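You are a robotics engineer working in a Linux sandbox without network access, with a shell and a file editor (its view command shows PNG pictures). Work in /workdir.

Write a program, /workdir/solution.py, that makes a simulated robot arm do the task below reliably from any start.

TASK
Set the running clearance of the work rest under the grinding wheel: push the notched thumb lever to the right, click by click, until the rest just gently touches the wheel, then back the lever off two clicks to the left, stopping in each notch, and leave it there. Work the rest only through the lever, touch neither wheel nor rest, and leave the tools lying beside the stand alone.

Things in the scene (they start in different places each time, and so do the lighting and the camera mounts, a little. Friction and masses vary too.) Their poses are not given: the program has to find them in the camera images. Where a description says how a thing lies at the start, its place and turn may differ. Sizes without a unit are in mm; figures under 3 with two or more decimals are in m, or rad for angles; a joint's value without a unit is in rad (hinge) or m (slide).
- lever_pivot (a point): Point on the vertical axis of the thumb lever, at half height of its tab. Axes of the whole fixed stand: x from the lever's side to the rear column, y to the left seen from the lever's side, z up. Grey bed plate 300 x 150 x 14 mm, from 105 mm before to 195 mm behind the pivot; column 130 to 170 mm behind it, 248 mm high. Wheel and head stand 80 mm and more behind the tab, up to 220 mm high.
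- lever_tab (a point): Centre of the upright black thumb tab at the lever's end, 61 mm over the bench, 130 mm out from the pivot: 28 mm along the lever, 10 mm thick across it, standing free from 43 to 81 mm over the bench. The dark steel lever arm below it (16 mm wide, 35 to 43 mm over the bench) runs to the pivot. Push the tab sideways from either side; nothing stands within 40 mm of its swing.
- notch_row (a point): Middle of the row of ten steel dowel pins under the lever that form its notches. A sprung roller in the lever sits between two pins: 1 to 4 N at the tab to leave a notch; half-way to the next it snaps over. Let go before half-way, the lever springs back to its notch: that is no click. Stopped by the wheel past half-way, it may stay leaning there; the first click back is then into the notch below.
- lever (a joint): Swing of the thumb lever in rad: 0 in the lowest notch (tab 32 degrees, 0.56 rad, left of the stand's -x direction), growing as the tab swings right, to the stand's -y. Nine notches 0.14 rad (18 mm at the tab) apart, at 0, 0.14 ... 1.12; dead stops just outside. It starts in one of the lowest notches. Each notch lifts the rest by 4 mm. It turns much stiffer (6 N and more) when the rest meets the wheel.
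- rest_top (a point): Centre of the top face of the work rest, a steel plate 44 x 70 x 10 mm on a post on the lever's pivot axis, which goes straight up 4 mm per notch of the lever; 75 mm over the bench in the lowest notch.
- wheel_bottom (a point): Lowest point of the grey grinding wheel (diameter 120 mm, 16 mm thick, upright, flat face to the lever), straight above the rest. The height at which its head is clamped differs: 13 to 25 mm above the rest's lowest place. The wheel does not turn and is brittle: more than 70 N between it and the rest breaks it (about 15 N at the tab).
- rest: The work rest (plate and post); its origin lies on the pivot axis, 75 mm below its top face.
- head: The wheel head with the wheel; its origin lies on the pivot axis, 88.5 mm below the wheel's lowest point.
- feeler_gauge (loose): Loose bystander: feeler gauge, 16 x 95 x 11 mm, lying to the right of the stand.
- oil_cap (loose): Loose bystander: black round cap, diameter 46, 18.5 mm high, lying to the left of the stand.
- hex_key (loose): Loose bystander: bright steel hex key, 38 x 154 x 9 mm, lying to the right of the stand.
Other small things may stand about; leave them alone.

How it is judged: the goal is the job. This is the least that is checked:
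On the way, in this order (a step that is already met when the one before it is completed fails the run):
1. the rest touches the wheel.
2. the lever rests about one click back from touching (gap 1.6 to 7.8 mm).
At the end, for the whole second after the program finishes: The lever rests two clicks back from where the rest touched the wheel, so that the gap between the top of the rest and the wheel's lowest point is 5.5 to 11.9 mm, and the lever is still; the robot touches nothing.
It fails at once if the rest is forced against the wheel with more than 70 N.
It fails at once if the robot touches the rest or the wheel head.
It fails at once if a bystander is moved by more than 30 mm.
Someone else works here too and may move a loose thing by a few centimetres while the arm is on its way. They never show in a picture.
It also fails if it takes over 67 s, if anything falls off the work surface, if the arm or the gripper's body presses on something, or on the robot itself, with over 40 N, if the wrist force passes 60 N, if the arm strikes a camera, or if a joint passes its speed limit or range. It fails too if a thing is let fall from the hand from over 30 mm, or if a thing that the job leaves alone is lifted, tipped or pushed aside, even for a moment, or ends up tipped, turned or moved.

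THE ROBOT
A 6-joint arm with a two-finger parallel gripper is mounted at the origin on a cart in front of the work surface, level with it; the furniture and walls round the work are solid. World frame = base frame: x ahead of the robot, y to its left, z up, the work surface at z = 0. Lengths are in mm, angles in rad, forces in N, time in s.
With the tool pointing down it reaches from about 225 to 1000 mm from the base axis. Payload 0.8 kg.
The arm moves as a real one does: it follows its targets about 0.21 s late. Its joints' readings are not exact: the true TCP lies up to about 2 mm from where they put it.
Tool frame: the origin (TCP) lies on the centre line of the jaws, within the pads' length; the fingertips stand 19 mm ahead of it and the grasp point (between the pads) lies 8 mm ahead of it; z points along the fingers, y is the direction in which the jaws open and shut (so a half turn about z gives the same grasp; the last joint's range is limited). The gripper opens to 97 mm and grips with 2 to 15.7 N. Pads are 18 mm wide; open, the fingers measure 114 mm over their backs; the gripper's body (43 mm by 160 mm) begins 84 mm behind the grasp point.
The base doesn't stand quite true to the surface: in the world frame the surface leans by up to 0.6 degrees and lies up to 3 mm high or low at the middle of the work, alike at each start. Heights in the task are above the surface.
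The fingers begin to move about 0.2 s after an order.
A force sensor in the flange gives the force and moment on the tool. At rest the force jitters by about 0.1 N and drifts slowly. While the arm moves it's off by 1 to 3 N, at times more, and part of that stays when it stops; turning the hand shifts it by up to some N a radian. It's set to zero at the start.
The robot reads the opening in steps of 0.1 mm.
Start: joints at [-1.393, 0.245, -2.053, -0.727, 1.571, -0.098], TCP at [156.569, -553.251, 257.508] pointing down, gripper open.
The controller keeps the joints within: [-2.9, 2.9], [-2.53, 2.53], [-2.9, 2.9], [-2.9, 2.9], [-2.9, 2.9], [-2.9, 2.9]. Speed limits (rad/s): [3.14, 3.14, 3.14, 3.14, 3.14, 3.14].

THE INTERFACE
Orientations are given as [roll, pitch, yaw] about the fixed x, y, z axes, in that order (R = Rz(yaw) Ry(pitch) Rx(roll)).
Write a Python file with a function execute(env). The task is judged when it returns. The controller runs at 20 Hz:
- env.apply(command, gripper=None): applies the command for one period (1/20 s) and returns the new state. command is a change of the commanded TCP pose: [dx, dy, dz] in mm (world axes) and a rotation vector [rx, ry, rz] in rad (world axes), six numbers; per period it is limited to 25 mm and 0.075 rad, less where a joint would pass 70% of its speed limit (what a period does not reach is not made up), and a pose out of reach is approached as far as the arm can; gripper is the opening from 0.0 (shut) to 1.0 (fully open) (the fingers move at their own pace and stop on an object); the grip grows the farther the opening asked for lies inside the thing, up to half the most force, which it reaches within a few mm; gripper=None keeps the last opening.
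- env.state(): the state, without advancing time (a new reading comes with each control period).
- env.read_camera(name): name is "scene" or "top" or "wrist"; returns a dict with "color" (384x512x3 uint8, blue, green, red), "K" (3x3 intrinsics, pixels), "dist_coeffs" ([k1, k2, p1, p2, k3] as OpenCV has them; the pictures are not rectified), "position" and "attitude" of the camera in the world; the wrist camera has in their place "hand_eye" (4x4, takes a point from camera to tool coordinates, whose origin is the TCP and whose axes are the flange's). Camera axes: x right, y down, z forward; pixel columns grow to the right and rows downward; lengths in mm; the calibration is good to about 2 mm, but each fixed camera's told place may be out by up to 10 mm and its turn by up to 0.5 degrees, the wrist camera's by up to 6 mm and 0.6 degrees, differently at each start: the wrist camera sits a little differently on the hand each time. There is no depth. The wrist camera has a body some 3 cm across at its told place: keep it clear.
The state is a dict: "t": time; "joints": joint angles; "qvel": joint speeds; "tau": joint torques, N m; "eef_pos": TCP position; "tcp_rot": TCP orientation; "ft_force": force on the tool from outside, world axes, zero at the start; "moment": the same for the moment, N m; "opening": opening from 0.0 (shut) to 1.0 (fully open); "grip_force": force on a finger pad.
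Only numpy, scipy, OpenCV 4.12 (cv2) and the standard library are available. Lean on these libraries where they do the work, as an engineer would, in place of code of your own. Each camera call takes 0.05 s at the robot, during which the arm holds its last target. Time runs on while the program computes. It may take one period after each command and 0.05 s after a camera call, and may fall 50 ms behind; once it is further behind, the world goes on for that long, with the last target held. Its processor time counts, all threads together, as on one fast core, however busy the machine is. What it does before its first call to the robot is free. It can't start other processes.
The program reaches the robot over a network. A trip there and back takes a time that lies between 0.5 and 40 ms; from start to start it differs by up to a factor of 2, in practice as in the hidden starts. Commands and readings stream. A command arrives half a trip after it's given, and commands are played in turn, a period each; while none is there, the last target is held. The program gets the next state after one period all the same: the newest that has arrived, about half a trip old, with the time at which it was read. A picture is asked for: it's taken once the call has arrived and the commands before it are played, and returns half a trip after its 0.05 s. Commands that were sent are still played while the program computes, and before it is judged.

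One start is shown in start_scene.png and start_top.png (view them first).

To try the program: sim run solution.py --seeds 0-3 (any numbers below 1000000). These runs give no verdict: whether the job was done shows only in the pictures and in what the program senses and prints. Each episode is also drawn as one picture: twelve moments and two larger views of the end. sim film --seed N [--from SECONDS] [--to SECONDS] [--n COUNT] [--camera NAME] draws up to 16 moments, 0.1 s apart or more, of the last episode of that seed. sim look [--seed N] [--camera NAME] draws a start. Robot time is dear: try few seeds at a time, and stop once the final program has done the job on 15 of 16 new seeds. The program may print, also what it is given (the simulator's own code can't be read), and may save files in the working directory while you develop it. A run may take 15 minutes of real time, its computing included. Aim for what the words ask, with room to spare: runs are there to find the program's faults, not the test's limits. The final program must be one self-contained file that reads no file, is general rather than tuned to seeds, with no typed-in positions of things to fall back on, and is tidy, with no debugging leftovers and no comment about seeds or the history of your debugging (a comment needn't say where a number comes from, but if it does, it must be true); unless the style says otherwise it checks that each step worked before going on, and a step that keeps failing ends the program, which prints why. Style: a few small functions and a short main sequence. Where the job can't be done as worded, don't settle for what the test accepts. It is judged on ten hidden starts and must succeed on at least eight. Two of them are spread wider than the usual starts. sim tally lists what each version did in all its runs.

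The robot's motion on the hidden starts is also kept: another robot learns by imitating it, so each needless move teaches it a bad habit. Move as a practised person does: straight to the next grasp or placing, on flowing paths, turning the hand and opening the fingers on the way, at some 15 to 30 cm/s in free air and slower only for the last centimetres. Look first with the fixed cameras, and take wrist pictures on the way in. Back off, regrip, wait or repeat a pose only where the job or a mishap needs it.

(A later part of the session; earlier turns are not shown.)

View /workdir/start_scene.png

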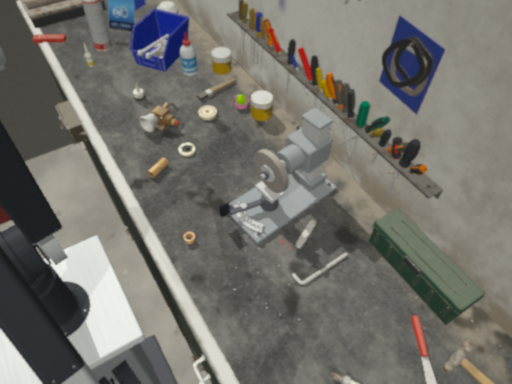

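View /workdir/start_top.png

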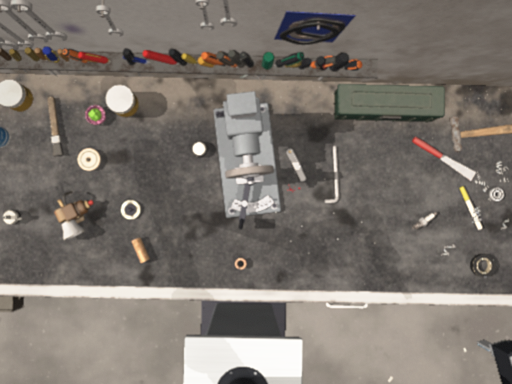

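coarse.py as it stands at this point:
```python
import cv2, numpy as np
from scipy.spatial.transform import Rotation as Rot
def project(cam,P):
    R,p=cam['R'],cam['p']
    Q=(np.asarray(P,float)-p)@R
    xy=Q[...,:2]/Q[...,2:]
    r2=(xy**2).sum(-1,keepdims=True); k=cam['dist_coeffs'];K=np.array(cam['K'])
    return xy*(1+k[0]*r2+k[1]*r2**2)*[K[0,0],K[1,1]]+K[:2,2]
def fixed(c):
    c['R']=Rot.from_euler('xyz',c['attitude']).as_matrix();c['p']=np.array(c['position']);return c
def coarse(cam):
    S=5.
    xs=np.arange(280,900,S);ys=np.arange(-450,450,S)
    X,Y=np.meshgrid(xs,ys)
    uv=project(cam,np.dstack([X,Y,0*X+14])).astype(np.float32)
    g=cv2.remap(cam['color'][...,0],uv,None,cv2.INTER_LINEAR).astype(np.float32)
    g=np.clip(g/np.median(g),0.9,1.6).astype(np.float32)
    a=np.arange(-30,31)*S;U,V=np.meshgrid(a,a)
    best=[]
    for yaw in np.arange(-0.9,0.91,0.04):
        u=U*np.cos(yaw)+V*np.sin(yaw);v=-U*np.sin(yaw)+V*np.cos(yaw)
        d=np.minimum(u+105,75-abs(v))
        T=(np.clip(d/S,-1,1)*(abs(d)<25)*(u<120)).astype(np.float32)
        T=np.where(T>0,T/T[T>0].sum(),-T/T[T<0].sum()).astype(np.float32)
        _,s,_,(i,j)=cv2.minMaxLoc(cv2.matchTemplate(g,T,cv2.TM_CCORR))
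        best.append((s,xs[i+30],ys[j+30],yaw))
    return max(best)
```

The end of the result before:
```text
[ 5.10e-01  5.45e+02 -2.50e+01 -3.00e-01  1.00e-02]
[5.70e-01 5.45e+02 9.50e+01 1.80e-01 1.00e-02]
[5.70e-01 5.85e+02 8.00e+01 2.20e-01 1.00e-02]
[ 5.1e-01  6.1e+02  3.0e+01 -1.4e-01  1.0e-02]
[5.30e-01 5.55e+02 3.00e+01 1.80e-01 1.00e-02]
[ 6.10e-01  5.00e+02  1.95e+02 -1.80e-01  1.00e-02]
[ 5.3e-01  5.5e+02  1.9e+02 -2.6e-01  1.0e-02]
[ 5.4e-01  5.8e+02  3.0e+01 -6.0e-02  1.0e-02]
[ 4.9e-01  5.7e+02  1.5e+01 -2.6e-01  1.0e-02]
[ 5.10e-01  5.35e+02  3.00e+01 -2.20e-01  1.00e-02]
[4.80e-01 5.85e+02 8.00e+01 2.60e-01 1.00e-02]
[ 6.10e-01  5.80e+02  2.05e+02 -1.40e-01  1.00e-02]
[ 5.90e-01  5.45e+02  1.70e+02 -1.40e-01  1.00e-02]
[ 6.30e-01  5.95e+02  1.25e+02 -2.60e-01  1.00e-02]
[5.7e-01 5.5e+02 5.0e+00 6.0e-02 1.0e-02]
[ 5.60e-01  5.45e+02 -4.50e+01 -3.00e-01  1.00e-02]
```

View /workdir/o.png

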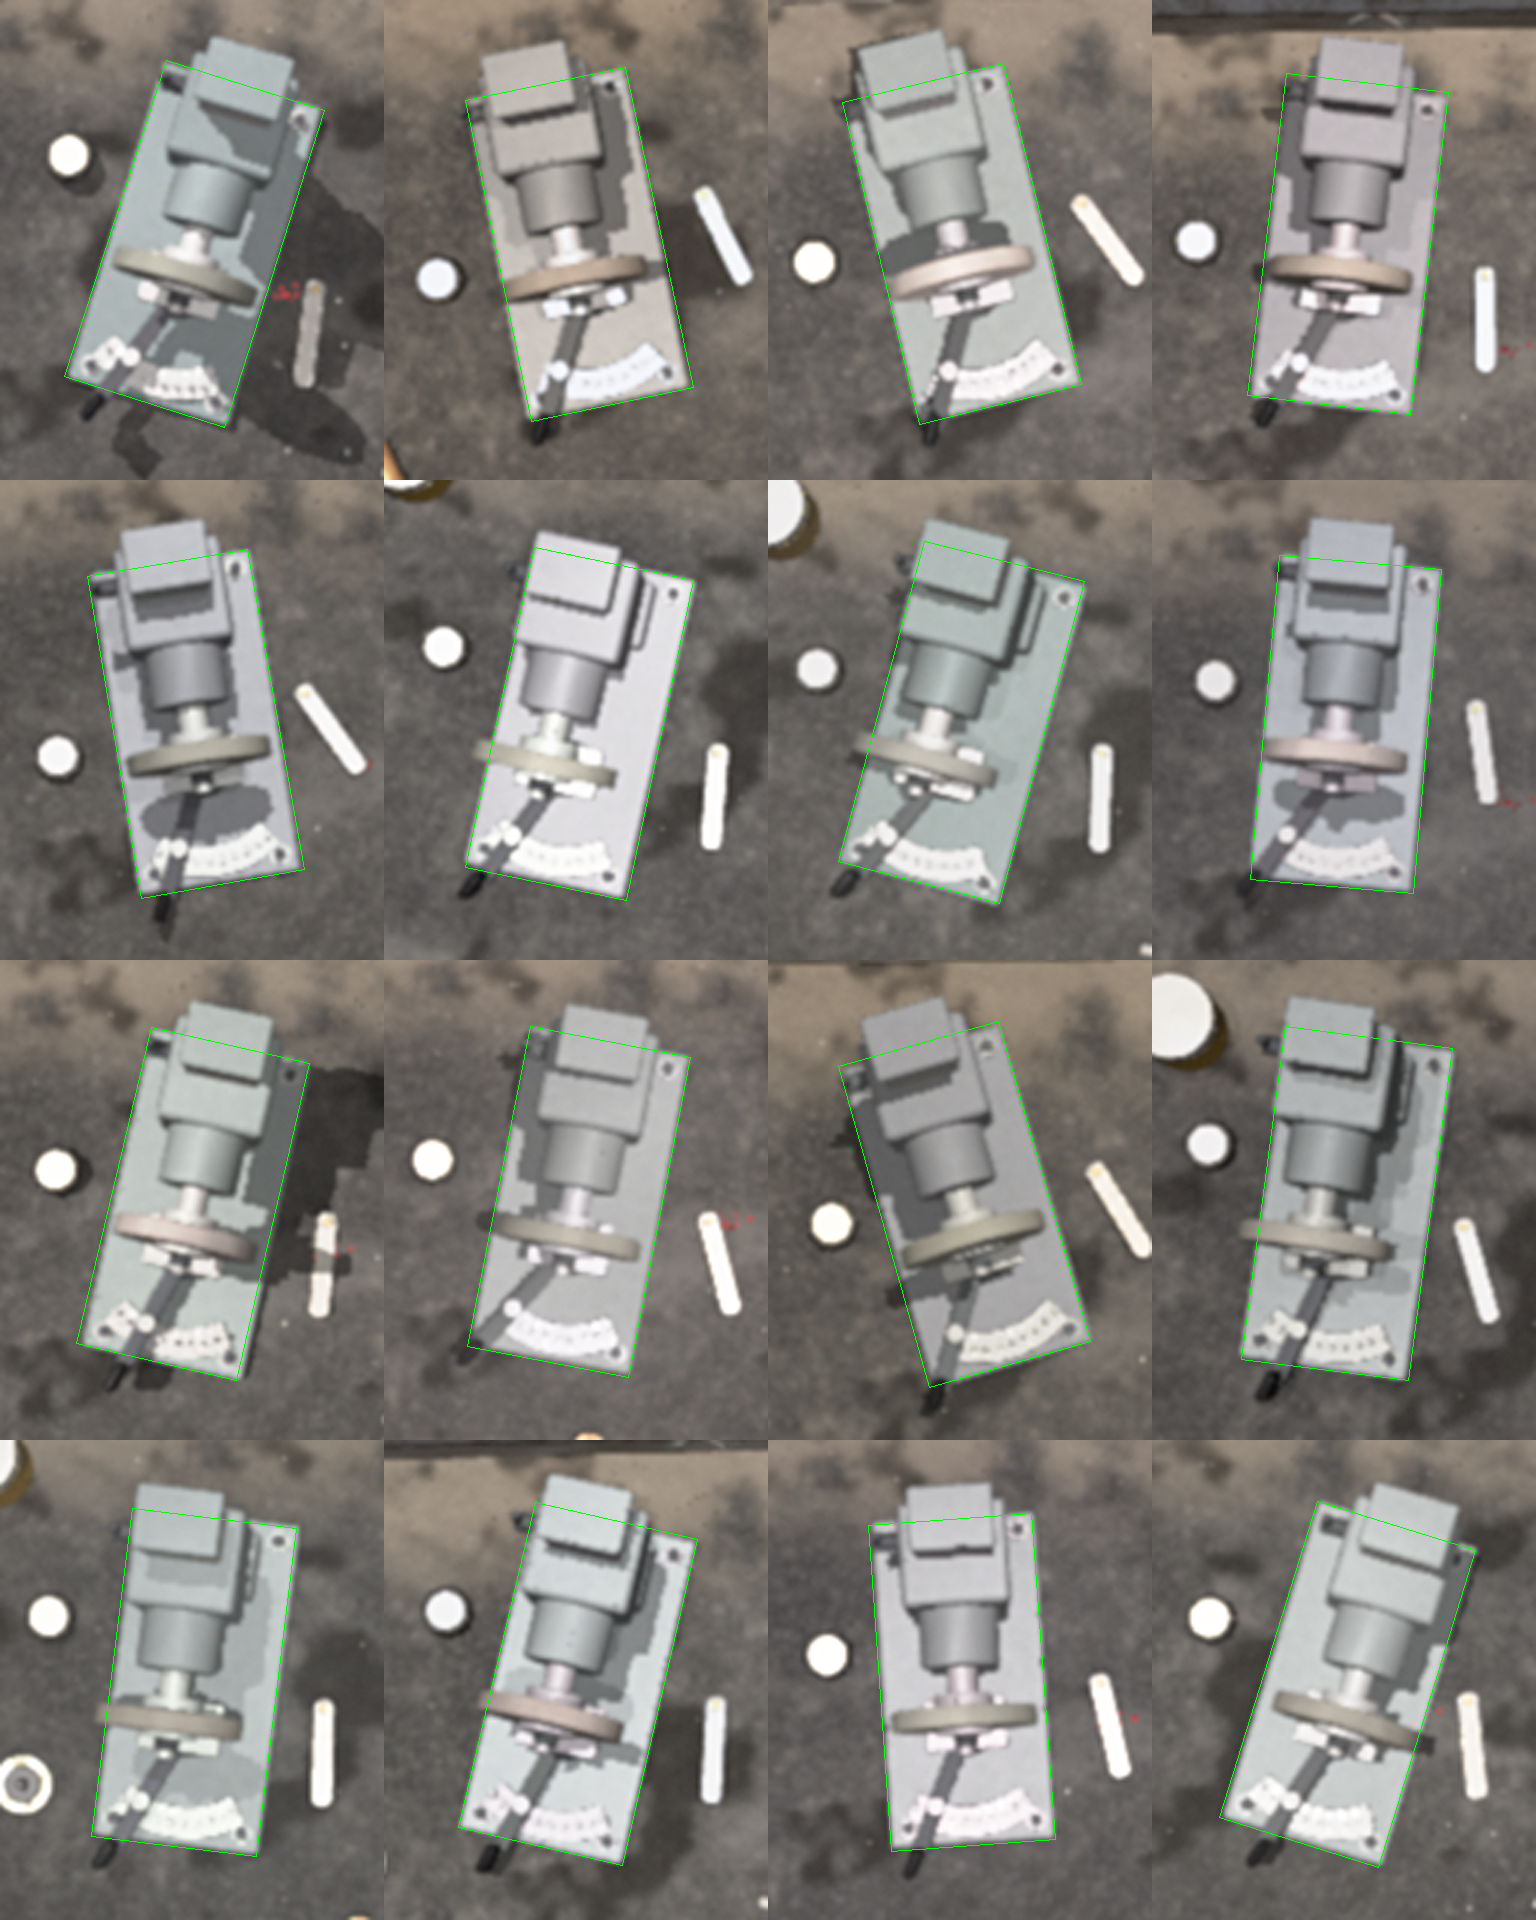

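```bash
cd /workdir; cat coarse.py > e1.py; cat >> e1.py <<'E'
import pickle
def execute(env):
    top=fixed(env.read_camera('top'));sc=fixed(env.read_camera('scene'));s,x,y,a=coarse(top)
    st=env.state();cur=[st['eef_pos'].copy(),Rot.from_euler('xyz',st['tcp_rot'])]
    out=dict(top=top,scene=sc,pose=(x,y,a),w=[],log=[])
    def go(p,R,T,g):
        p0,R0=cur;n=int(T*20);rv=(R*R0.inv()).as_rotvec()
        u=np.linspace(0,1,n+1);u=u*u*(3-2*u)
        for d in np.diff(u): out['log'].append(env.apply(np.r_[(p-p0)*d,rv*d],g))
        for _ in range(8): out['log'].append(env.apply(np.zeros(6)))
        cur[:]=p,R
        c=env.read_camera('wrist');out['w'].append((c,env.state()))
        print(np.round(env.state()['eef_pos']-p,2),np.round(env.state()['joints'],2),np.round(env.state()['ft_force'],2),env.state()['opening'])
    b=a-.42
    for z,r,T,g in((190,160,3.5,.45),(140,145,.8,.45),(115,140,.6,.3)):
        go(np.array([x-r*np.cos(b),y-r*np.sin(b),z]),Rot.from_euler('xyz',[np.pi,-.3,b]),T,g)
    pickle.dump(out,open('d/w_%d.pkl'%(top['position'][0]*1e4),'wb'))
E
sim run e1.py --seeds 0-3; cat > v2.py <<'E'
import pickle,glob,cv2,numpy as np
D=[pickle.load(open(f,'rb')) for f in sorted(glob.glob('d/w_*'))]
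cv2.imwrite('o.png',np.vstack([np.hstack([c['color'] for c,s in d['w']]) for d in D]))
cv2.imwrite('o2.png',cv2.resize(D[0]['w'][1][0]['color'],None,fx=3,fy=3,interpolation=cv2.INTER_CUBIC))
E
python3 v2.py
```

View /workdir/o.png

View /workdir/o2.png

```text
seed 0: ran (7.82 s)
  peaks (forces smoothed over 0.04 s; joint_speed as a share of its limit): {'wrist_N': 0.48, 'joint_speed': 0.26}
  printed:
    [-0.09 -0.69  0.92] [ 0.11  0.2  -2.57 -1.41  1.35  0.8 ] [-4.7  -0.72 -2.31] 0.4501864125932063
    [ 0.49 -0.26  1.39] [ 0.08  0.4  -2.58 -1.63  1.36  0.78] [-4.31 -0.68 -2.09] 0.4501864125932063
    [ 0.02 -0.43  1.02] [ 0.07  0.5  -2.59 -1.73  1.36  0.77] [-4.29 -0.65 -2.02] 0.3001242750621375
seed 1: ran (7.75 s)
  peaks (forces smoothed over 0.04 s; joint_speed as a share of its limit): {'wrist_N': 0.5, 'joint_speed': 0.28}
  printed:
    [-0.2  -0.73  0.82] [ 0.15  0.24 -2.59 -1.55  1.48  0.3 ] [0.25 6.04 0.9 ] 0.4501864125932063
    [ 0.08 -0.34  1.21] [ 0.14  0.44 -2.59 -1.75  1.48  0.29] [0.64 6.26 1.56] 0.4501864125932063
    [ 0.11 -0.43  1.06] [ 0.14  0.54 -2.58 -1.84  1.48  0.28] [0.04 6.16 1.27] 0.3001242750621375
seed 2: ran (7.81 s)
  peaks (forces smoothed over 0.04 s; joint_speed as a share of its limit): {'wrist_N': 0.49, 'joint_speed': 0.29}
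  printed:
    [-0.16 -0.75  0.84] [ 0.23  0.24 -2.49 -1.35  1.33  0.89] [0.1  0.48 0.8 ] 0.4501864125932063
    [ 0.35 -0.32  1.33] [ 0.2   0.41 -2.5  -1.54  1.34  0.86] [-0.38  1.44  1.03] 0.4501864125932063
    [ 0.07 -0.42  1.04] [ 0.19  0.5  -2.51 -1.63  1.34  0.85] [0.25 0.57 0.55] 0.3001242750621375
seed 3: ran (7.77 s)
  peaks (forces smoothed over 0.04 s; joint_speed as a share of its limit): {'wrist_N': 0.49, 'joint_speed': 0.26}
  printed:
    [-0.23 -0.69  0.81] [ 0.07  0.2  -2.66 -1.56  1.45  0.41] [-1.71  0.16 -0.66] 0.4501864125932063
    [ 0.87 -0.18  1.53] [ 0.05  0.42 -2.67 -1.8   1.45  0.4 ] [-1.39  0.24 -0.78] 0.4501864125932063
    [-1.58 -0.51  0.54] [ 0.05  0.54 -2.67 -1.91  1.45  0.39] [-1.25  0.32 -0.21] 0.3001242750621375
seed 0 drawn, picture: /workdir/pics/film_26_0.png
seed 1 drawn, picture: /workdir/pics/film_26_1.png
seed 2 drawn, picture: /workdir/pics/film_26_2.png
seed 3 drawn, picture: /workdir/pics/film_26_3.png
4 run
```

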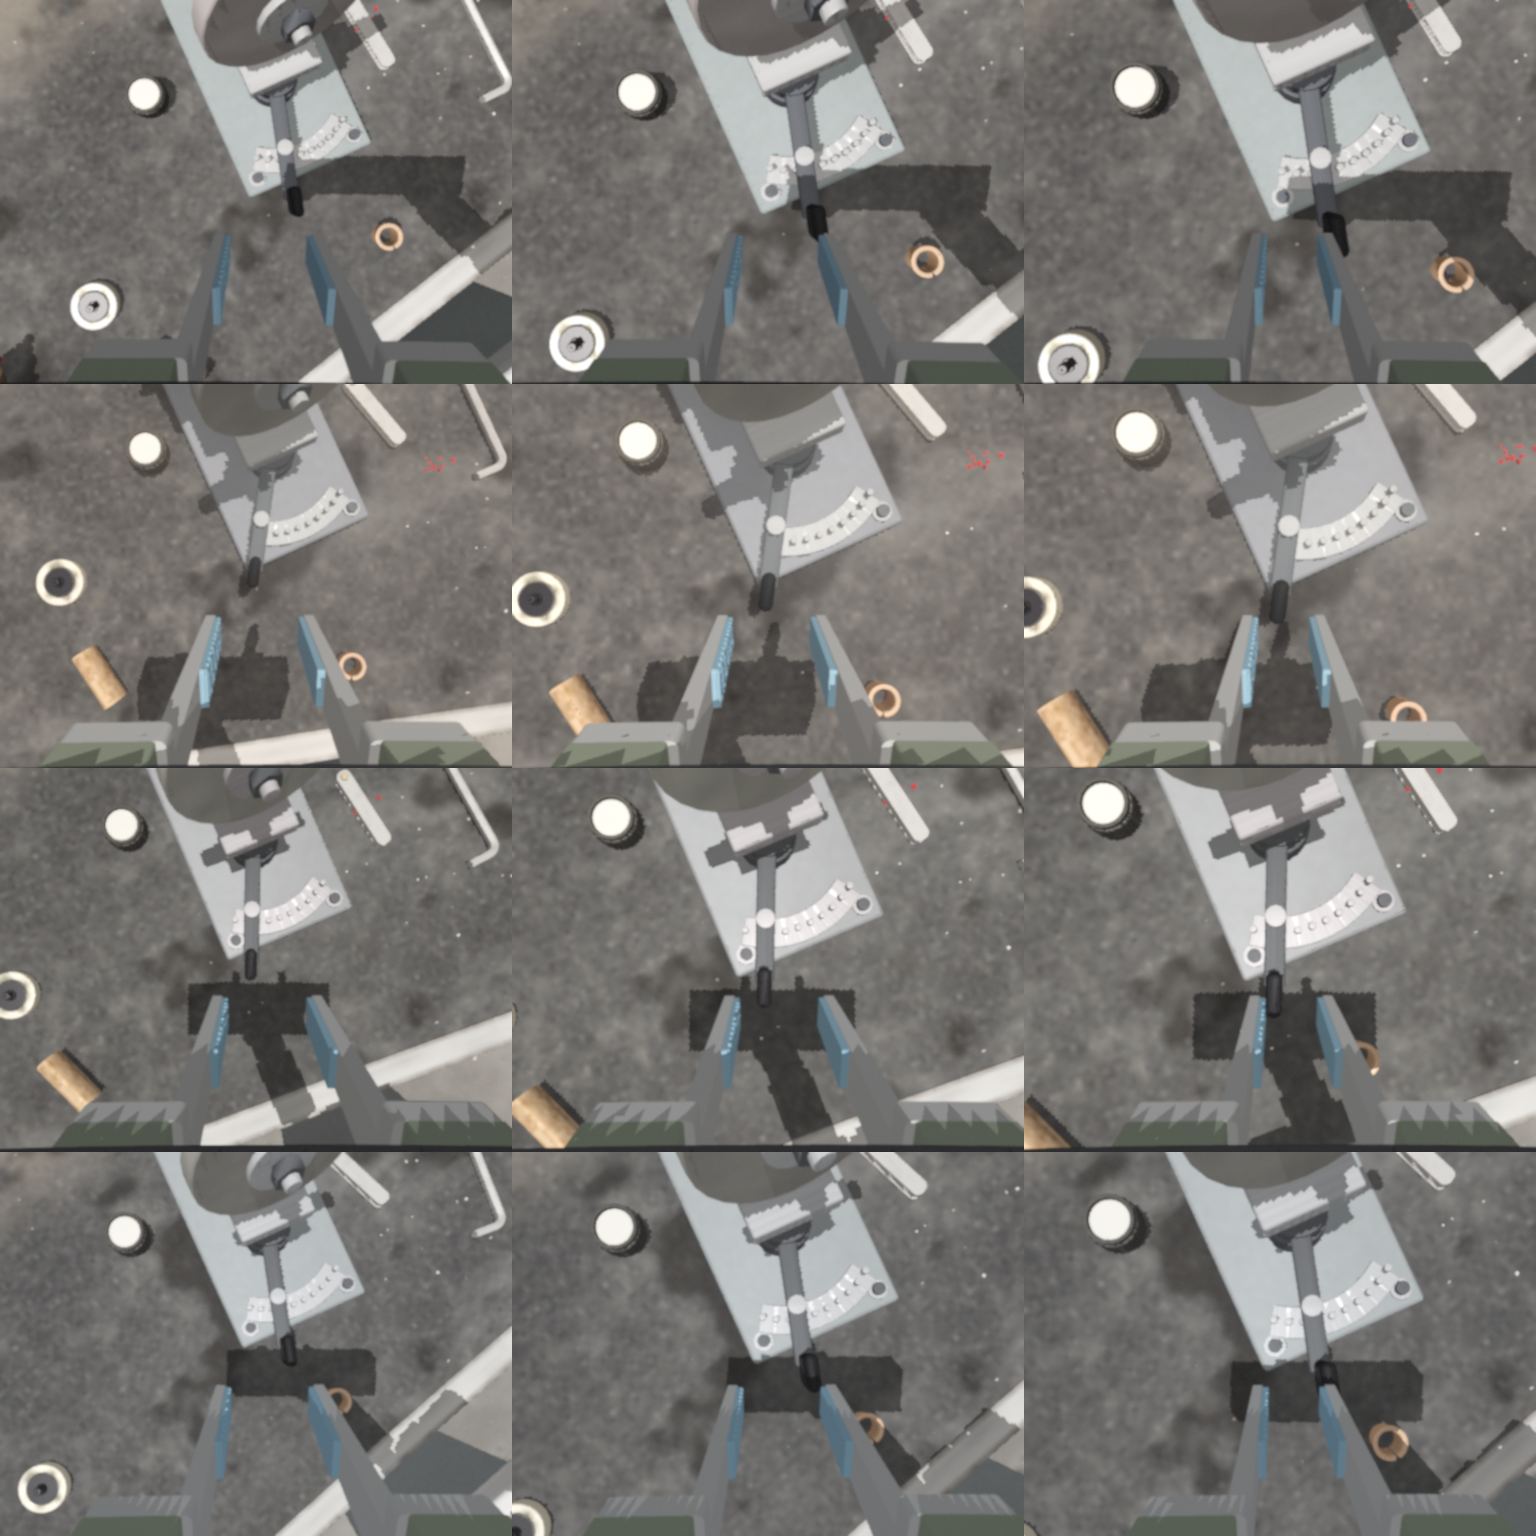

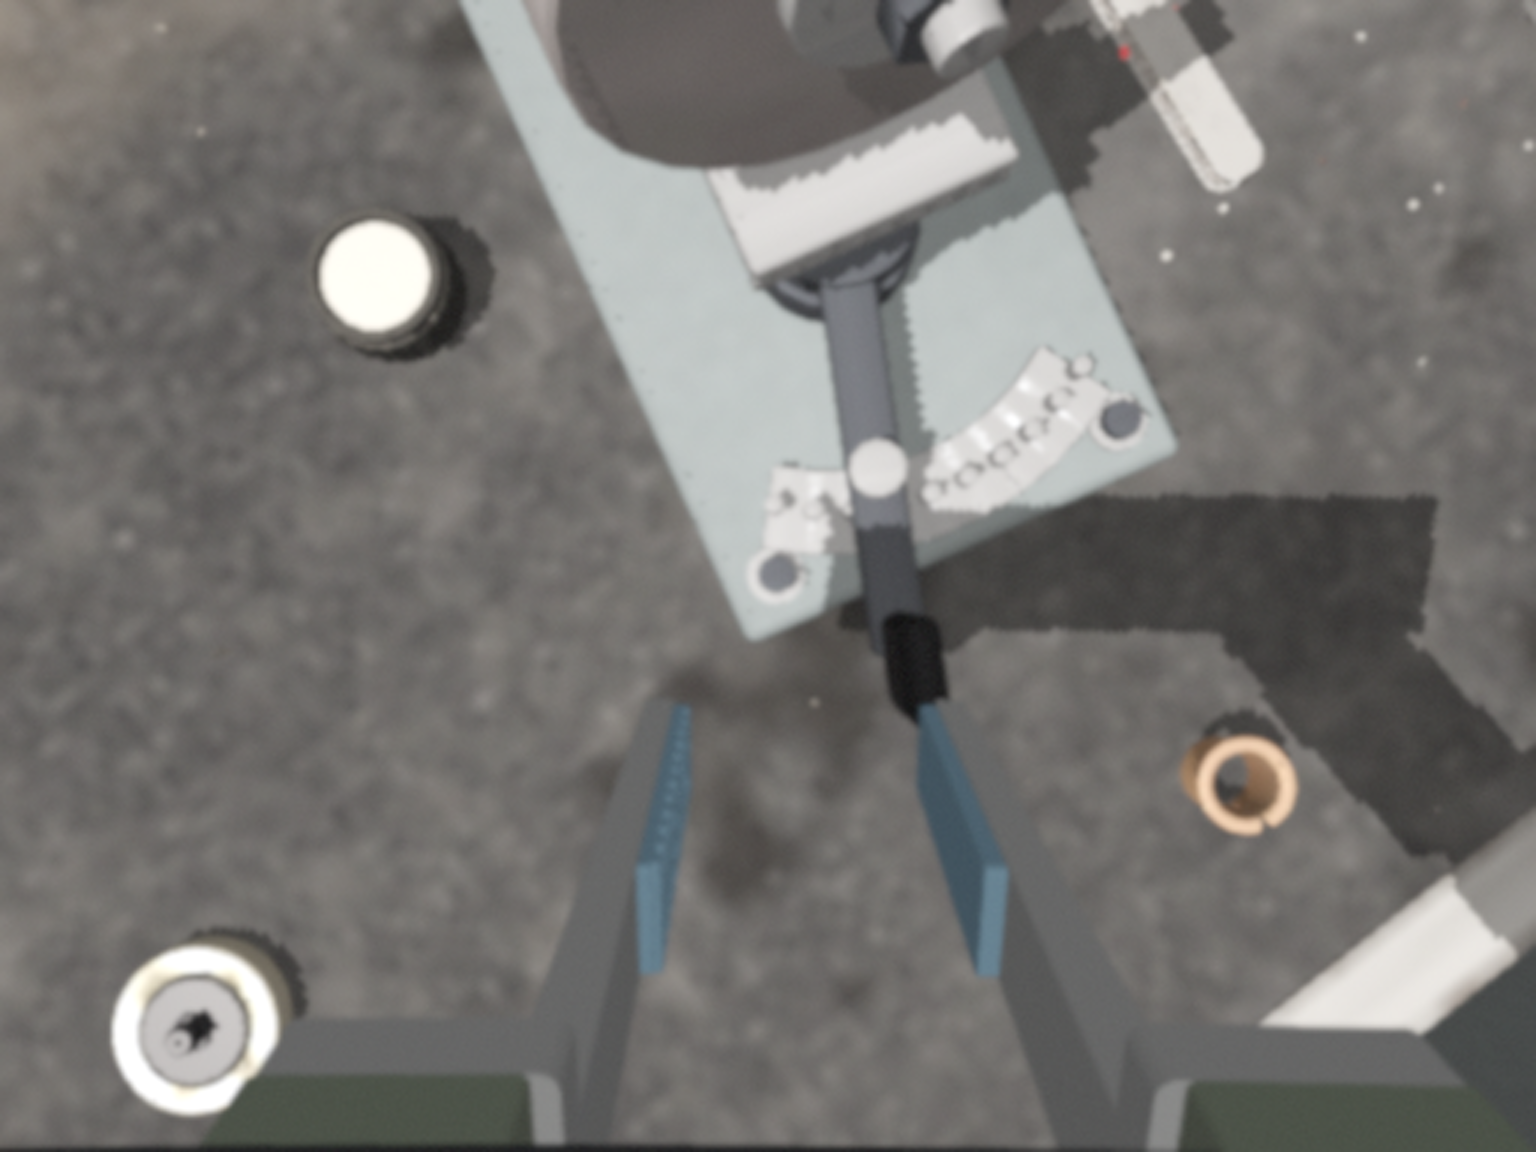

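```bash
cd /workdir; cat > v3.py <<'E'
import pickle,glob,cv2,numpy as np
from coarse import *
np.set_printoptions(precision=2,suppress=True,linewidth=150)
D=[pickle.load(open(f,'rb')) for f in sorted(glob.glob('d/w_*'))]
G=[pickle.load(open(f,'rb')) for f in sorted(glob.glob('d/g_*'))]
L=[(g['wrist'],g['s']) for g in G]+[w for d in D for w in d['w'][1:]]
ms=[];A=[]
for c,s in L:
    im=c['color'].astype(float);b=(im[...,0]-im[...,2])/(im[...,0]+im[...,2]+10)
    m=(b>.11).astype(np.uint8);m[:200]=0;m[350:]=0
    m=cv2.morphologyEx(m,cv2.MORPH_OPEN,np.ones((3,3)))
    n,l,st,_=cv2.connectedComponentsWithStats(m);k=np.argsort(-st[1:,4])[:2]+1
    x,y,w,h=cv2.boundingRect(np.isin(l,k).astype(np.uint8))
    print(round(s['opening']*97,1),x,x+w,y,y+h,w,h,st[k,4],np.array(c['hand_eye'])[:3,3]);A.append([x-.5,x+w-.5,y-.5,y+h-.5])
    ms.append(np.clip(b[200:]*700,0,255).astype(np.uint8))
cv2.imwrite('o2.png',np.vstack([np.hstack(ms[i*4:i*4+4]) for i in range(6)]))
A=np.array(A);H=np.array(c['hand_eye']);K=np.array(c['K'])
for a in (A[:16].mean(0),A[16::2].mean(0),A[17::2].mean(0)):
  for u,v in((a[0],a[3]),(a[1],a[3]),((a[0]+253)/2,a[2])):
    xy=cv2.undistortPoints(np.array([[[u,v]]]),K,np.array(c['dist_coeffs'])).ravel()
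    d=H[:3,:3]@np.r_[xy,1];print(H[:3,3]+d*(9-H[0,3])/d[0])
ims=[]
for d in D:
  for c,s in d['w'][::2]:
    R=Rot.from_euler('xyz',s['tcp_rot']).as_matrix();c['R']=R@H[:3,:3];c['p']=s['eef_pos']+R@H[:3,3]
    x,y,a=d['pose'];V,U=np.meshgrid(np.arange(100,-100,-.5),np.arange(40,-160,-.5))
    for z in (14,45):
      P=np.dstack([U,V,0*U+z])@Rot.from_euler('z',a).as_matrix().T+[x,y,0]
      im=cv2.remap(c['color'],project(c,P).astype(np.float32),None,1)
      cv2.rectangle(im,(50,-5),(350,290),(0,255,0));cv2.circle(im,(200,80),160,(0,0,255));ims.append(im)
cv2.imwrite('o.png',np.vstack([np.hstack(ims[i*4:i*4+4]) for i in range(4)]))
E
python3 v3.py
```

View /workdir/o.png

View /workdir/o2.png

View /workdir/pics/film_26_3.png

```text
97.0 148 404 234 324 256 90 [1989 1689] [  74.87   -7.61 -135.12]
97.0 135 399 232 323 264 91 [1958 1762] [  74.87   -7.62 -135.12]
97.0 145 408 234 325 263 91 [1665  927] [  74.88   -7.63 -135.11]
97.0 146 406 219 304 260 85 [1970 1614] [  74.88   -7.62 -135.12]
97.0 146 412 231 320 266 89 [2012 1618] [  74.89   -7.62 -135.12]
97.0 136 409 228 320 273 92 [2273 1953] [  74.87   -7.63 -135.11]
97.0 123 395 232 321 272 89 [2027 1952] [  74.86   -7.63 -135.11]
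97.0 142 415 232 326 273 94 [2368 1946] [  74.87   -7.63 -135.11]
97.0 145 404 235 326 259 91 [2026 1742] [  74.88   -7.62 -135.12]
97.0 136 389 233 319 253 86 [1755 1655] [  74.88   -7.63 -135.11]
97.0 131 393 234 323 262 89 [1817  625] [  74.87   -7.63 -135.11]
97.0 136 401 231 319 265 88 [2029 1844] [  74.87   -7.62 -135.12]
97.0 147 415 231 322 268 91 [2239 1708] [  74.88   -7.62 -135.12]
97.0 145 399 224 307 254 83 [1832 1575] [  74.88   -7.63 -135.11]
97.0 140 408 230 320 268 90 [2131 1775] [  74.87   -7.63 -135.11]
97.0 146 410 235 328 264 93 [2204 1750] [  74.88   -7.64 -135.11]
43.7 212 336 234 325 124 91 [1317  890] [  74.88   -7.62 -135.12]
29.1 230 317 236 325 87 89 [1108  705] [  74.88   -7.62 -135.12]
43.7 201 324 234 324 123 90 [1116  996] [  74.87   -7.63 -135.11]
29.1 219 306 234 323 87 89 [945 783] [  74.87   -7.63 -135.11]
43.7 210 337 229 320 127 91 [1463  983] [  74.87   -7.63 -135.11]
29.1 229 318 229 320 89 91 [1244  778] [  74.87   -7.63 -135.11]
43.7 215 341 234 327 126 93 [1518  944] [  74.88   -7.64 -135.11]
29.1 234 322 234 327 88 93 [1301  728] [  74.88   -7.64 -135.11]
[  9.   -43.28 -56.5 ]
[  9.    39.95 -56.34]
[  9.   -38.07  11.55]
[  9.   -21.27 -58.2 ]
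[  9.    17.58 -58.13]
[  9.   -19.29   9.2 ]
[  9.   -15.53 -58.11]
[  9.    11.78 -58.06]
[  9.   -14.34   8.57]
```

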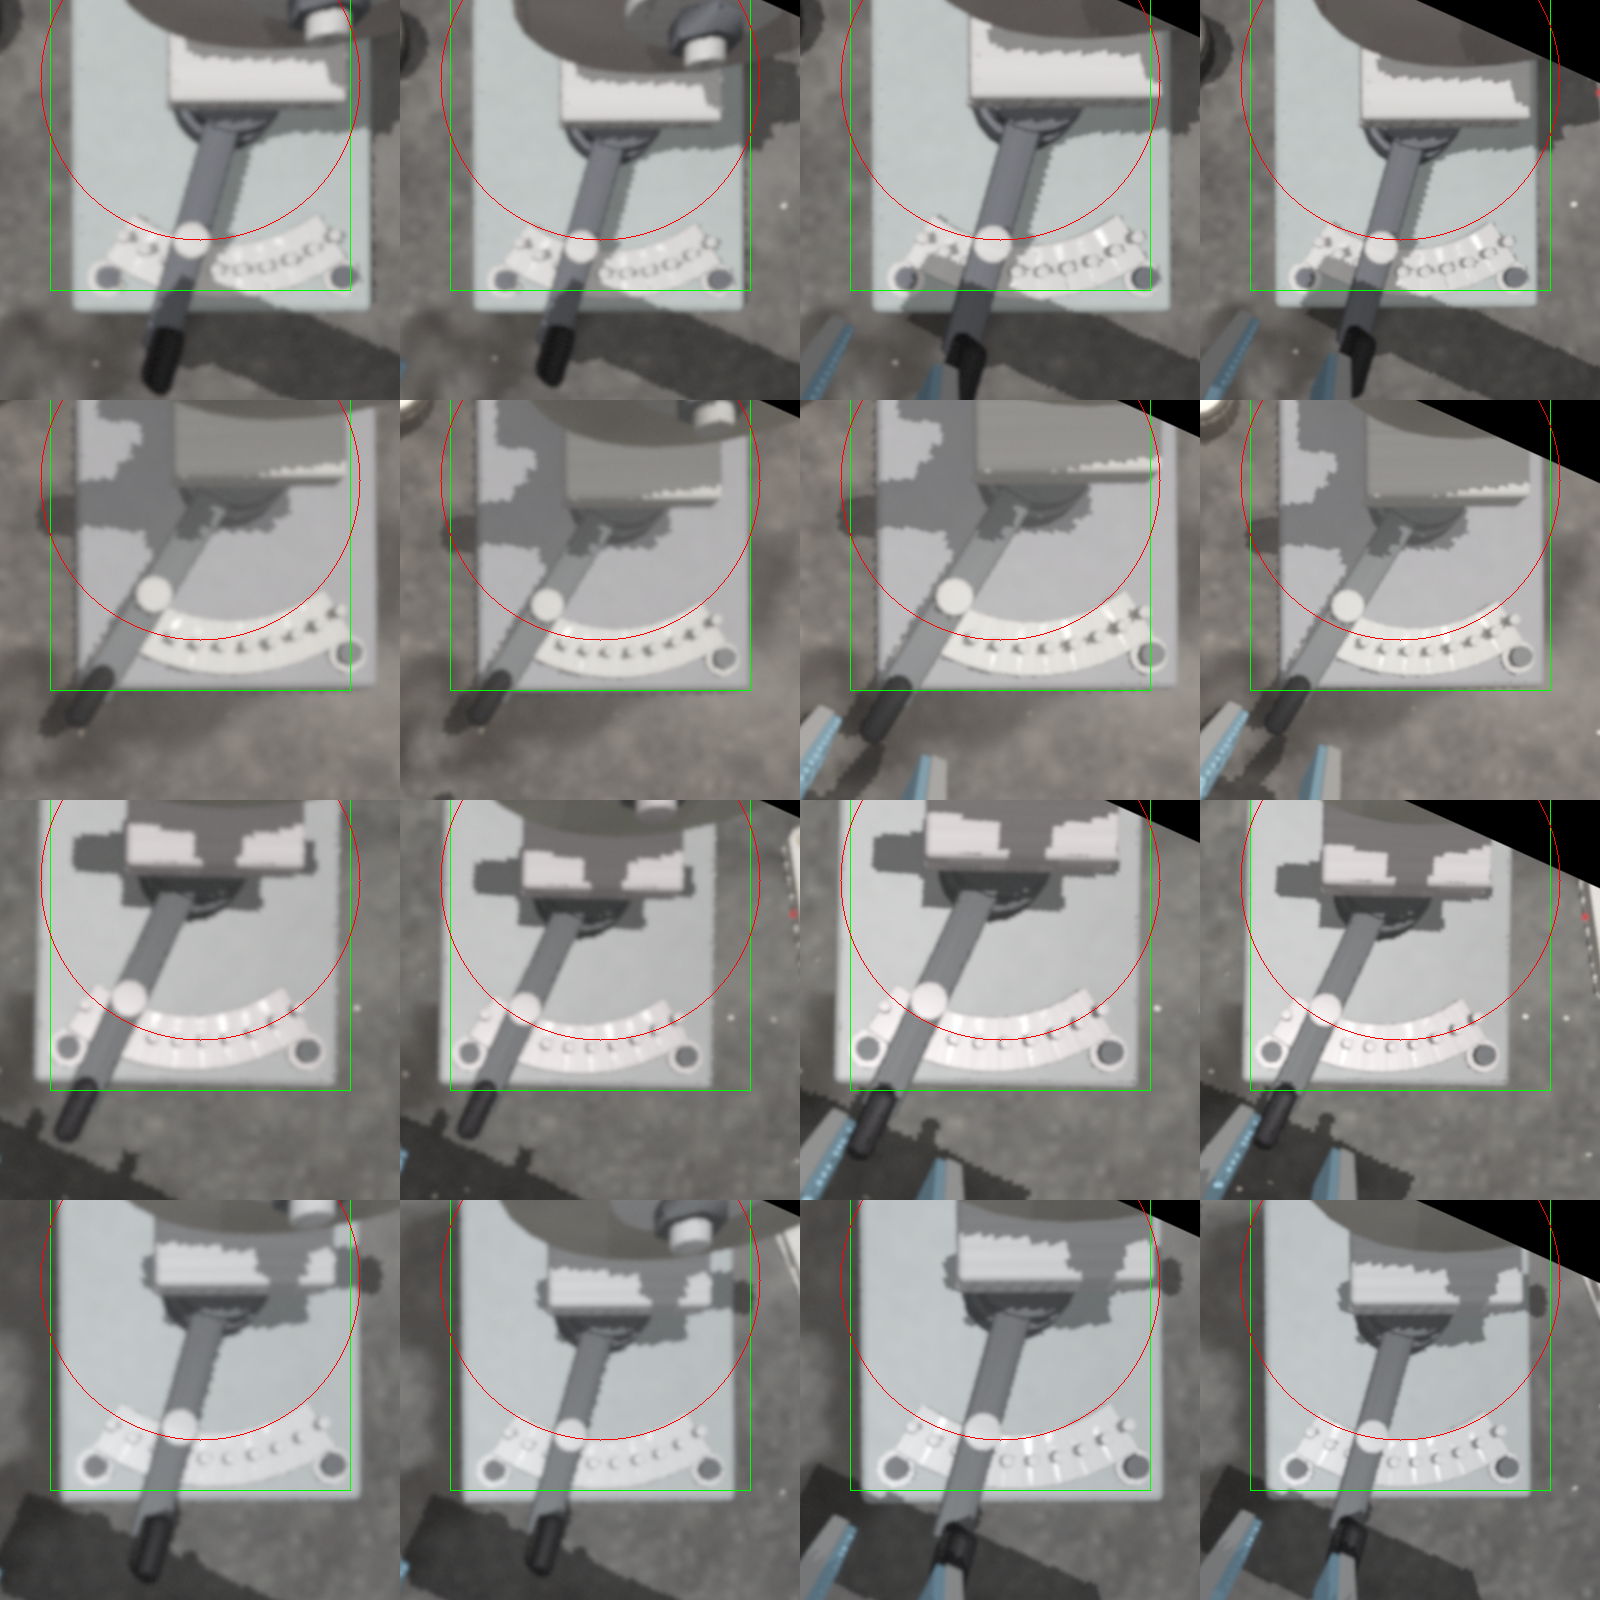

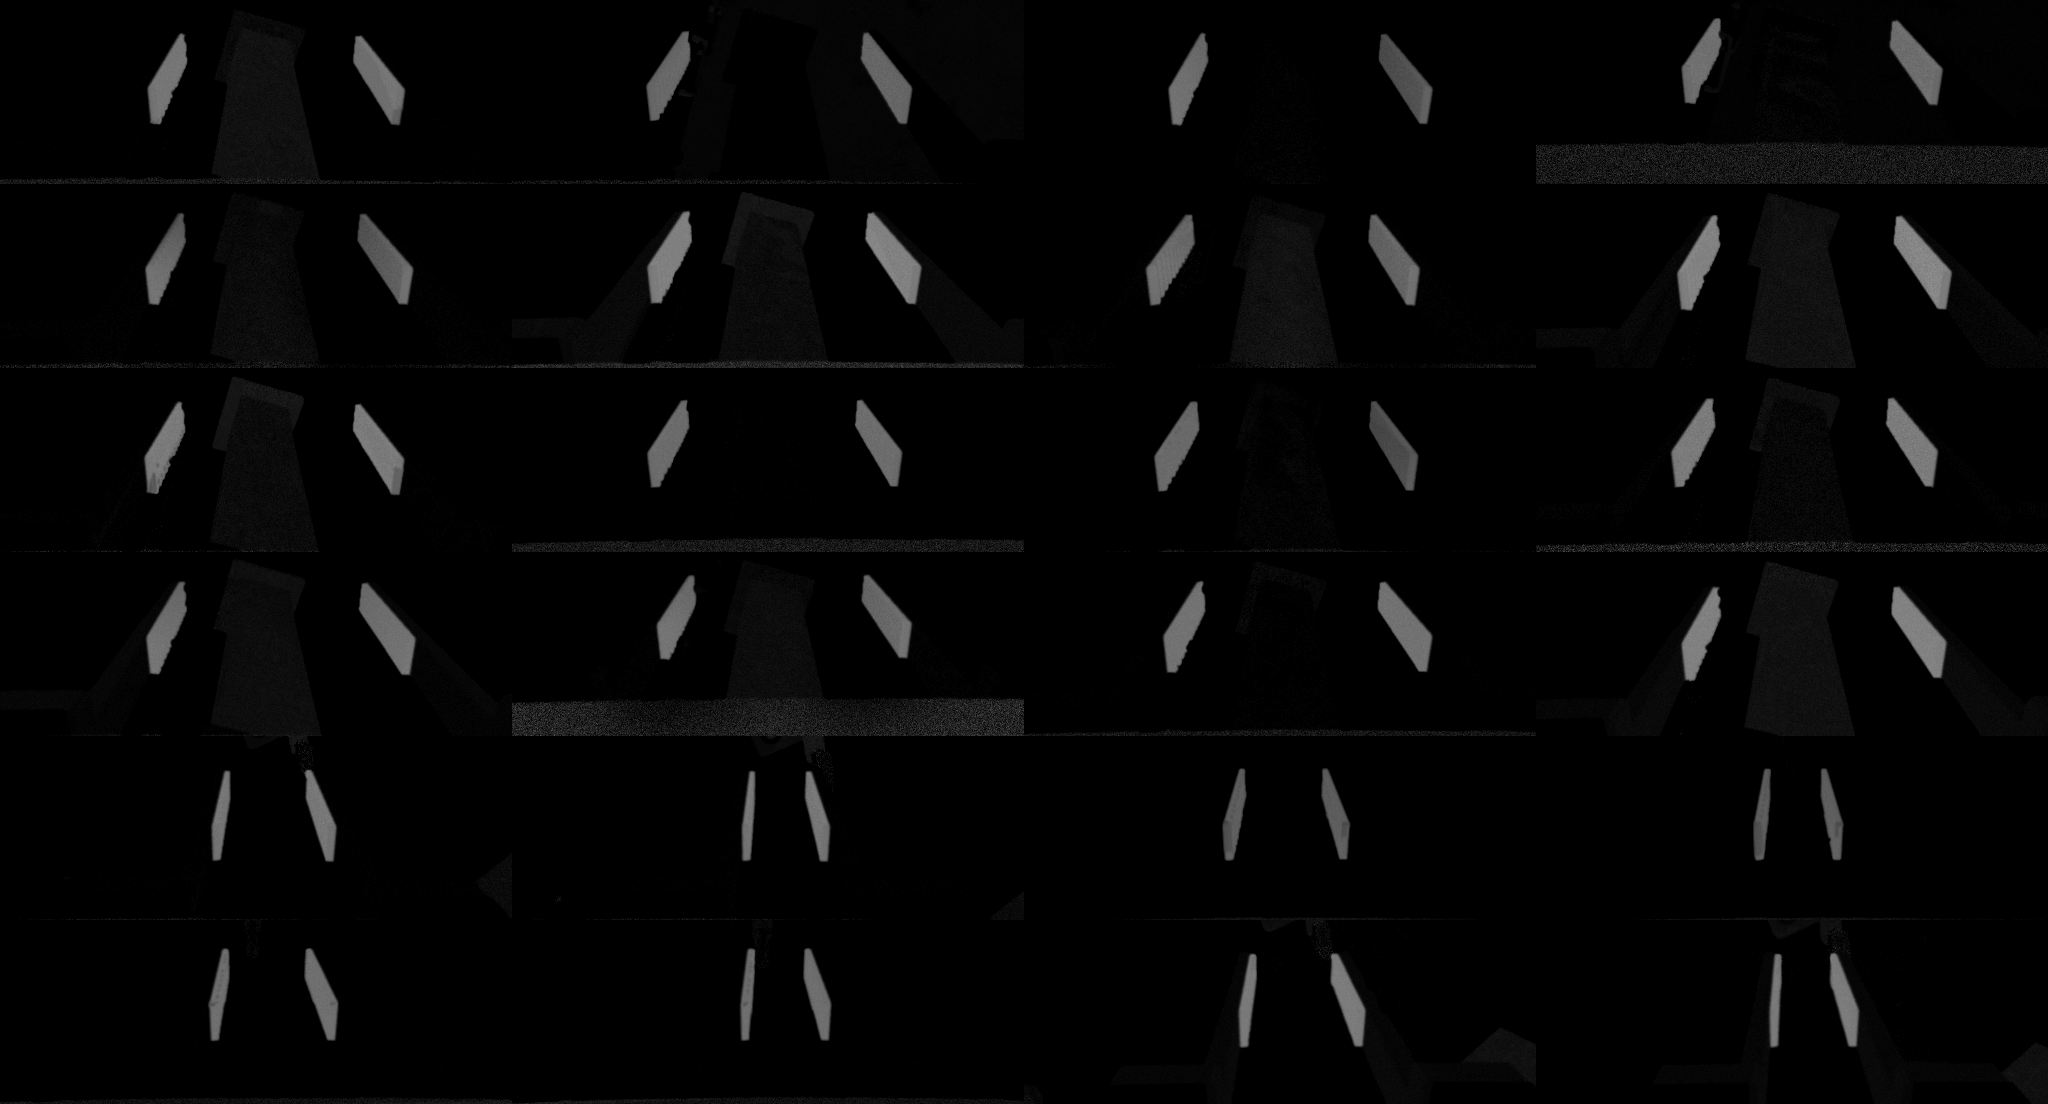

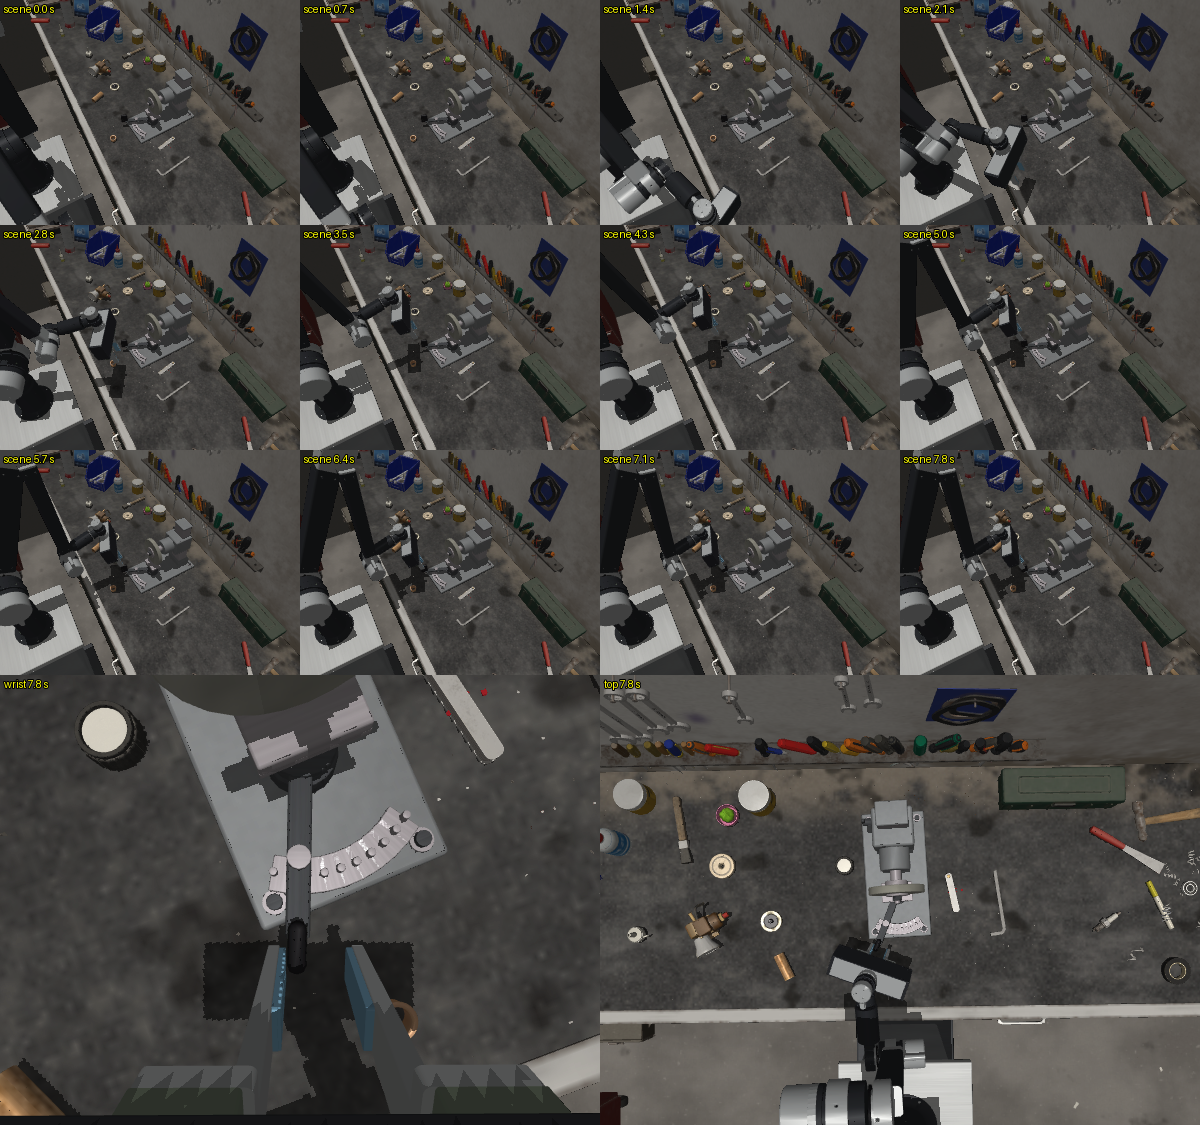

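```bash
cd /workdir; cat > fine.py <<'E'
from scipy.optimize import least_squares, minimize
from scipy.ndimage import map_coordinates
def pad_box(c):
    im=c['color'].astype(np.float32);b=(im[...,0]-im[...,2])/(im[...,0]+im[...,2]+10)
    m=(b>.11).astype(np.uint8);m[:200]=0;m[340:]=0
    m=cv2.morphologyEx(m,cv2.MORPH_OPEN,np.ones((3,3)))
    n,l,st,_=cv2.connectedComponentsWithStats(m);k=np.argsort(-st[1:,4])[:2]+1
    x,y,w,h=cv2.boundingRect(np.isin(l,k).astype(np.uint8))
    return np.array([x,y,x+w,y+h])-.5
def model_box(c,op,shift,t=3.5,z0=-25,xt=6):
    H=np.array(c['hand_eye']);cam=dict(c,R=H[:3,:3],p=H[:3,3]+shift);y=op*48.5+t
    uv=project(cam,[[x,s*y,z] for s in(-1,1) for x,z in((9,z0),(-9,z0),(xt,19))])
    return np.r_[uv.min(0),uv.max(0)]
def place(P,poses):
    x,y,z,a=np.moveaxis(np.asarray(poses,float)[...,None,None,:],-1,0)
    c,s=np.cos(a),np.sin(a)
    return np.stack([x+c*P[...,0]-s*P[...,1],y+s*P[...,0]+c*P[...,1],z+P[...,2]],-1)
def edge(a,b,z,n,w=1.5):
    p=np.linspace(a,b,n);d=np.subtract(b,a);d=w*np.array([-d[1],d[0]])/np.hypot(*d)
    return np.dstack([np.stack([p+d,p-d],1),np.full((n,2),z)])
def ring(c,rb,rd,z,ang):
    d=np.c_[np.cos(ang),np.sin(ang)]
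    return np.dstack([np.stack([c+rb*d,c+rd*d],1),np.full((len(d),2),z)])
def contrast(cam,P,poses):
    uv=project(cam,place(P,poses))
    g=map_coordinates(cam['log'],[uv[...,1],uv[...,0]],order=1,mode='nearest')
    d=g[...,0]-g[...,1]
    return (d/(abs(d)+.25)).mean(-1)
E
cat > v4.py <<'E'
import pickle,glob,time
exec(open('coarse.py').read());exec(open('fine.py').read())
np.set_printoptions(precision=3,suppress=True,linewidth=150)
D=[pickle.load(open(f,'rb')) for f in sorted(glob.glob('d/w_*'))]
G=[pickle.load(open(f,'rb')) for f in sorted(glob.glob('d/g_*'))]
L=[[(g['wrist'],g['s'])] for g in G]
for d in D:
    i=np.argmin([abs(g['top']['position'][0]-d['top']['position'][0]) for g in G]);L[i]+=d['w']
B=[[pad_box(c) for c,s in l] for l in L]
r=least_squares(lambda q:np.concatenate([model_box(c,s['opening'],q[3+3*i:6+3*i],*q[:3])-b for i,l in enumerate(L) for (c,s),b in zip(l,B[i])]+[q[3:]/3]),np.r_[3.5,-25,6,np.zeros(48)])
pm=r.x[:3];print(pm,r.x[3:].reshape(-1,3),r.fun[:-48].std())
PL=np.vstack([edge((0,75),(-100,75),14,25),edge((-105,70),(-105,-70),14,35),edge((-100,-75),(0,-75),14,25)])
for d in D:
  for c,s in d['w']:
    b=pad_box(c);sh=least_squares(lambda q:np.r_[model_box(c,s['opening'],q,*pm)-b,q/4],np.zeros(3)).x
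    H=np.array(c['hand_eye']);R=Rot.from_euler('xyz',s['tcp_rot']).as_matrix();c['R']=R@H[:3,:3];c['p']=s['eef_pos']+R@(H[:3,3]+sh)
    c['log']=np.log(cv2.GaussianBlur(c['color'].mean(2),(0,0),.8)+5)
    x,y,a=d['pose'];t=time.time()
    g=np.mgrid[-24:25:2,-24:25:2,0:1,-.06:.061:.03].reshape(4,-1).T+[x,y,0,a]
    p=g[contrast(c,PL,g).argmax()]
    r=minimize(lambda q:-contrast(c,PL,q),p,method='Nelder-Mead',options=dict(initial_simplex=np.vstack([p,p+np.diag([1,1,2,.01])]),xatol=.02,fatol=1e-4));p=r.x
    t=time.time()-t
    out=[]
    for z in (44,50):
      C=ring((0,0),6.5,9.5,z,np.arange(24)*np.pi/12)
      g=np.mgrid[76:92:.25,-.7:-.1:.002].reshape(2,-1).T
      sc=contrast(c,C,np.c_[p[0]-g[:,0]*np.cos(g[:,1]+p[3]),p[1]-g[:,0]*np.sin(g[:,1]+p[3]),0*g[:,0]+p[2],g[:,1]]);k=g[sc.argmax()];out+=[k[0],(k[1]+.56)/.14]
    A=np.vstack([edge((-72,8),(-36,8),43,12),edge((-36,-8),(-72,-8),43,12)]);g=np.arange(-.7,0,.002)
    out+=[(g[contrast(c,A,p+g[:,None]*[0,0,0,1]).argmax()]+.56)/.14]
    for sg in(-1,1):
      g=np.mgrid[-94:-84:.25,54:64:.25].reshape(2,-1).T*[1,sg];w=place(np.c_[g,0*g[:,0]][None],p)[0]
      out+=list(g[contrast(c,ring((0,0),7.2,4.2,20,np.arange(24)*np.pi/12),np.c_[w,0*g[:,0]]).argmax()])
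    print(sh.round(1),p,round(-r.fun,2),round(t,2),np.array(out).round(2))
E
python3 v4.py
```

```text
[  2.42  -34.882   5.827] [[ 3.409 -1.291 -2.295]
 [ 0.779  2.381  0.405]
 [ 1.908 -1.245  0.229]
 [-5.449 -1.155 -3.084]
 [-0.56  -2.112  0.651]
 [-2.85   0.54   3.076]
 [-1.443  5.486  2.738]
 [-0.698 -1.664  3.697]
 [ 3.201 -0.458 -0.857]
 [ 2.88   3.949 -4.04 ]
 [ 2.063  4.163 -0.465]
 [-0.51   1.825  0.206]
 [-0.617 -2.785  1.587]
 [-2.193  0.214 -5.031]
 [-1.43  -0.1    1.565]
 [ 2.074 -1.808  1.238]] 0.47172476292109206
[ 3.2 -0.5 -0.7] [559.62    6.108  -0.627  -0.256] 0.56 0.09 [ 76.     2.13  76.     2.07   3.26 -88.   -59.25 -88.    57.  ]
[ 2.3 -0.4 -0.1] [558.74    6.503  -1.458  -0.256] 0.57 0.05 [ 76.     2.14  76.     2.04   2.07 -88.   -59.   -87.75  57.25]
[ 3.2 -0.3 -0.7] [559.348   6.315  -0.348  -0.252] 0.57 0.05 [ 76.     2.11  76.     2.03   2.07 -88.5  -59.   -87.75  57.75]
[ 1.8  4.3 -0.1] [590.92   63.07   -1.146   0.271] 0.5 0.05 [ 76.    -0.1   76.    -0.09  -0.21 -89.   -57.75 -94.    63.75]
[ 2.6  4.  -0.9] [591.495  62.775   0.396   0.268] 0.52 0.05 [ 76.    -0.07  76.    -0.07  -0.2  -89.   -57.75 -84.25  62.  ]
[ 2.1  4.  -0.6] [591.029  63.006   0.084   0.273] 0.53 0.05 [ 76.    -0.1   76.    -0.1   -0.2  -89.5  -57.5  -93.25  54.  ]
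[-1.7 -0.2  2. ] [552.507  11.729  -1.338   0.041] 0.55 0.05 [ 76.     1.01  76.     1.01   1.   -88.5  -58.75 -88.75  58.25]
[-1.4 -0.   1.4] [551.578  11.354  -0.9     0.046] 0.55 0.05 [ 76.     0.99  76.     0.99   0.99 -88.5  -58.5  -88.25  58.75]
[-1.5 -0.   1.6] [551.873  11.383  -0.653   0.045] 0.55 0.05 [ 76.     0.99  76.     1.     0.99 -88.5  -58.5  -88.25  58.75]
[ 1.7 -1.8  1.7] [541.93  -47.246   0.734  -0.294] 0.57 0.05 [ 76.     2.13  76.     2.07   2.11 -88.   -58.75 -88.25  57.  ]
[ 1.7 -1.8  1.7] [541.309 -47.798   0.431  -0.292] 0.6 0.05 [ 76.     2.13  76.     2.07   2.07 -88.25 -58.5  -88.25  57.25]
[ 1.6 -1.8  1.9] [541.046 -47.82    0.233  -0.292] 0.61 0.05 [ 76.     2.14  76.     2.07   2.06 -88.   -58.75 -88.    57.25]
```

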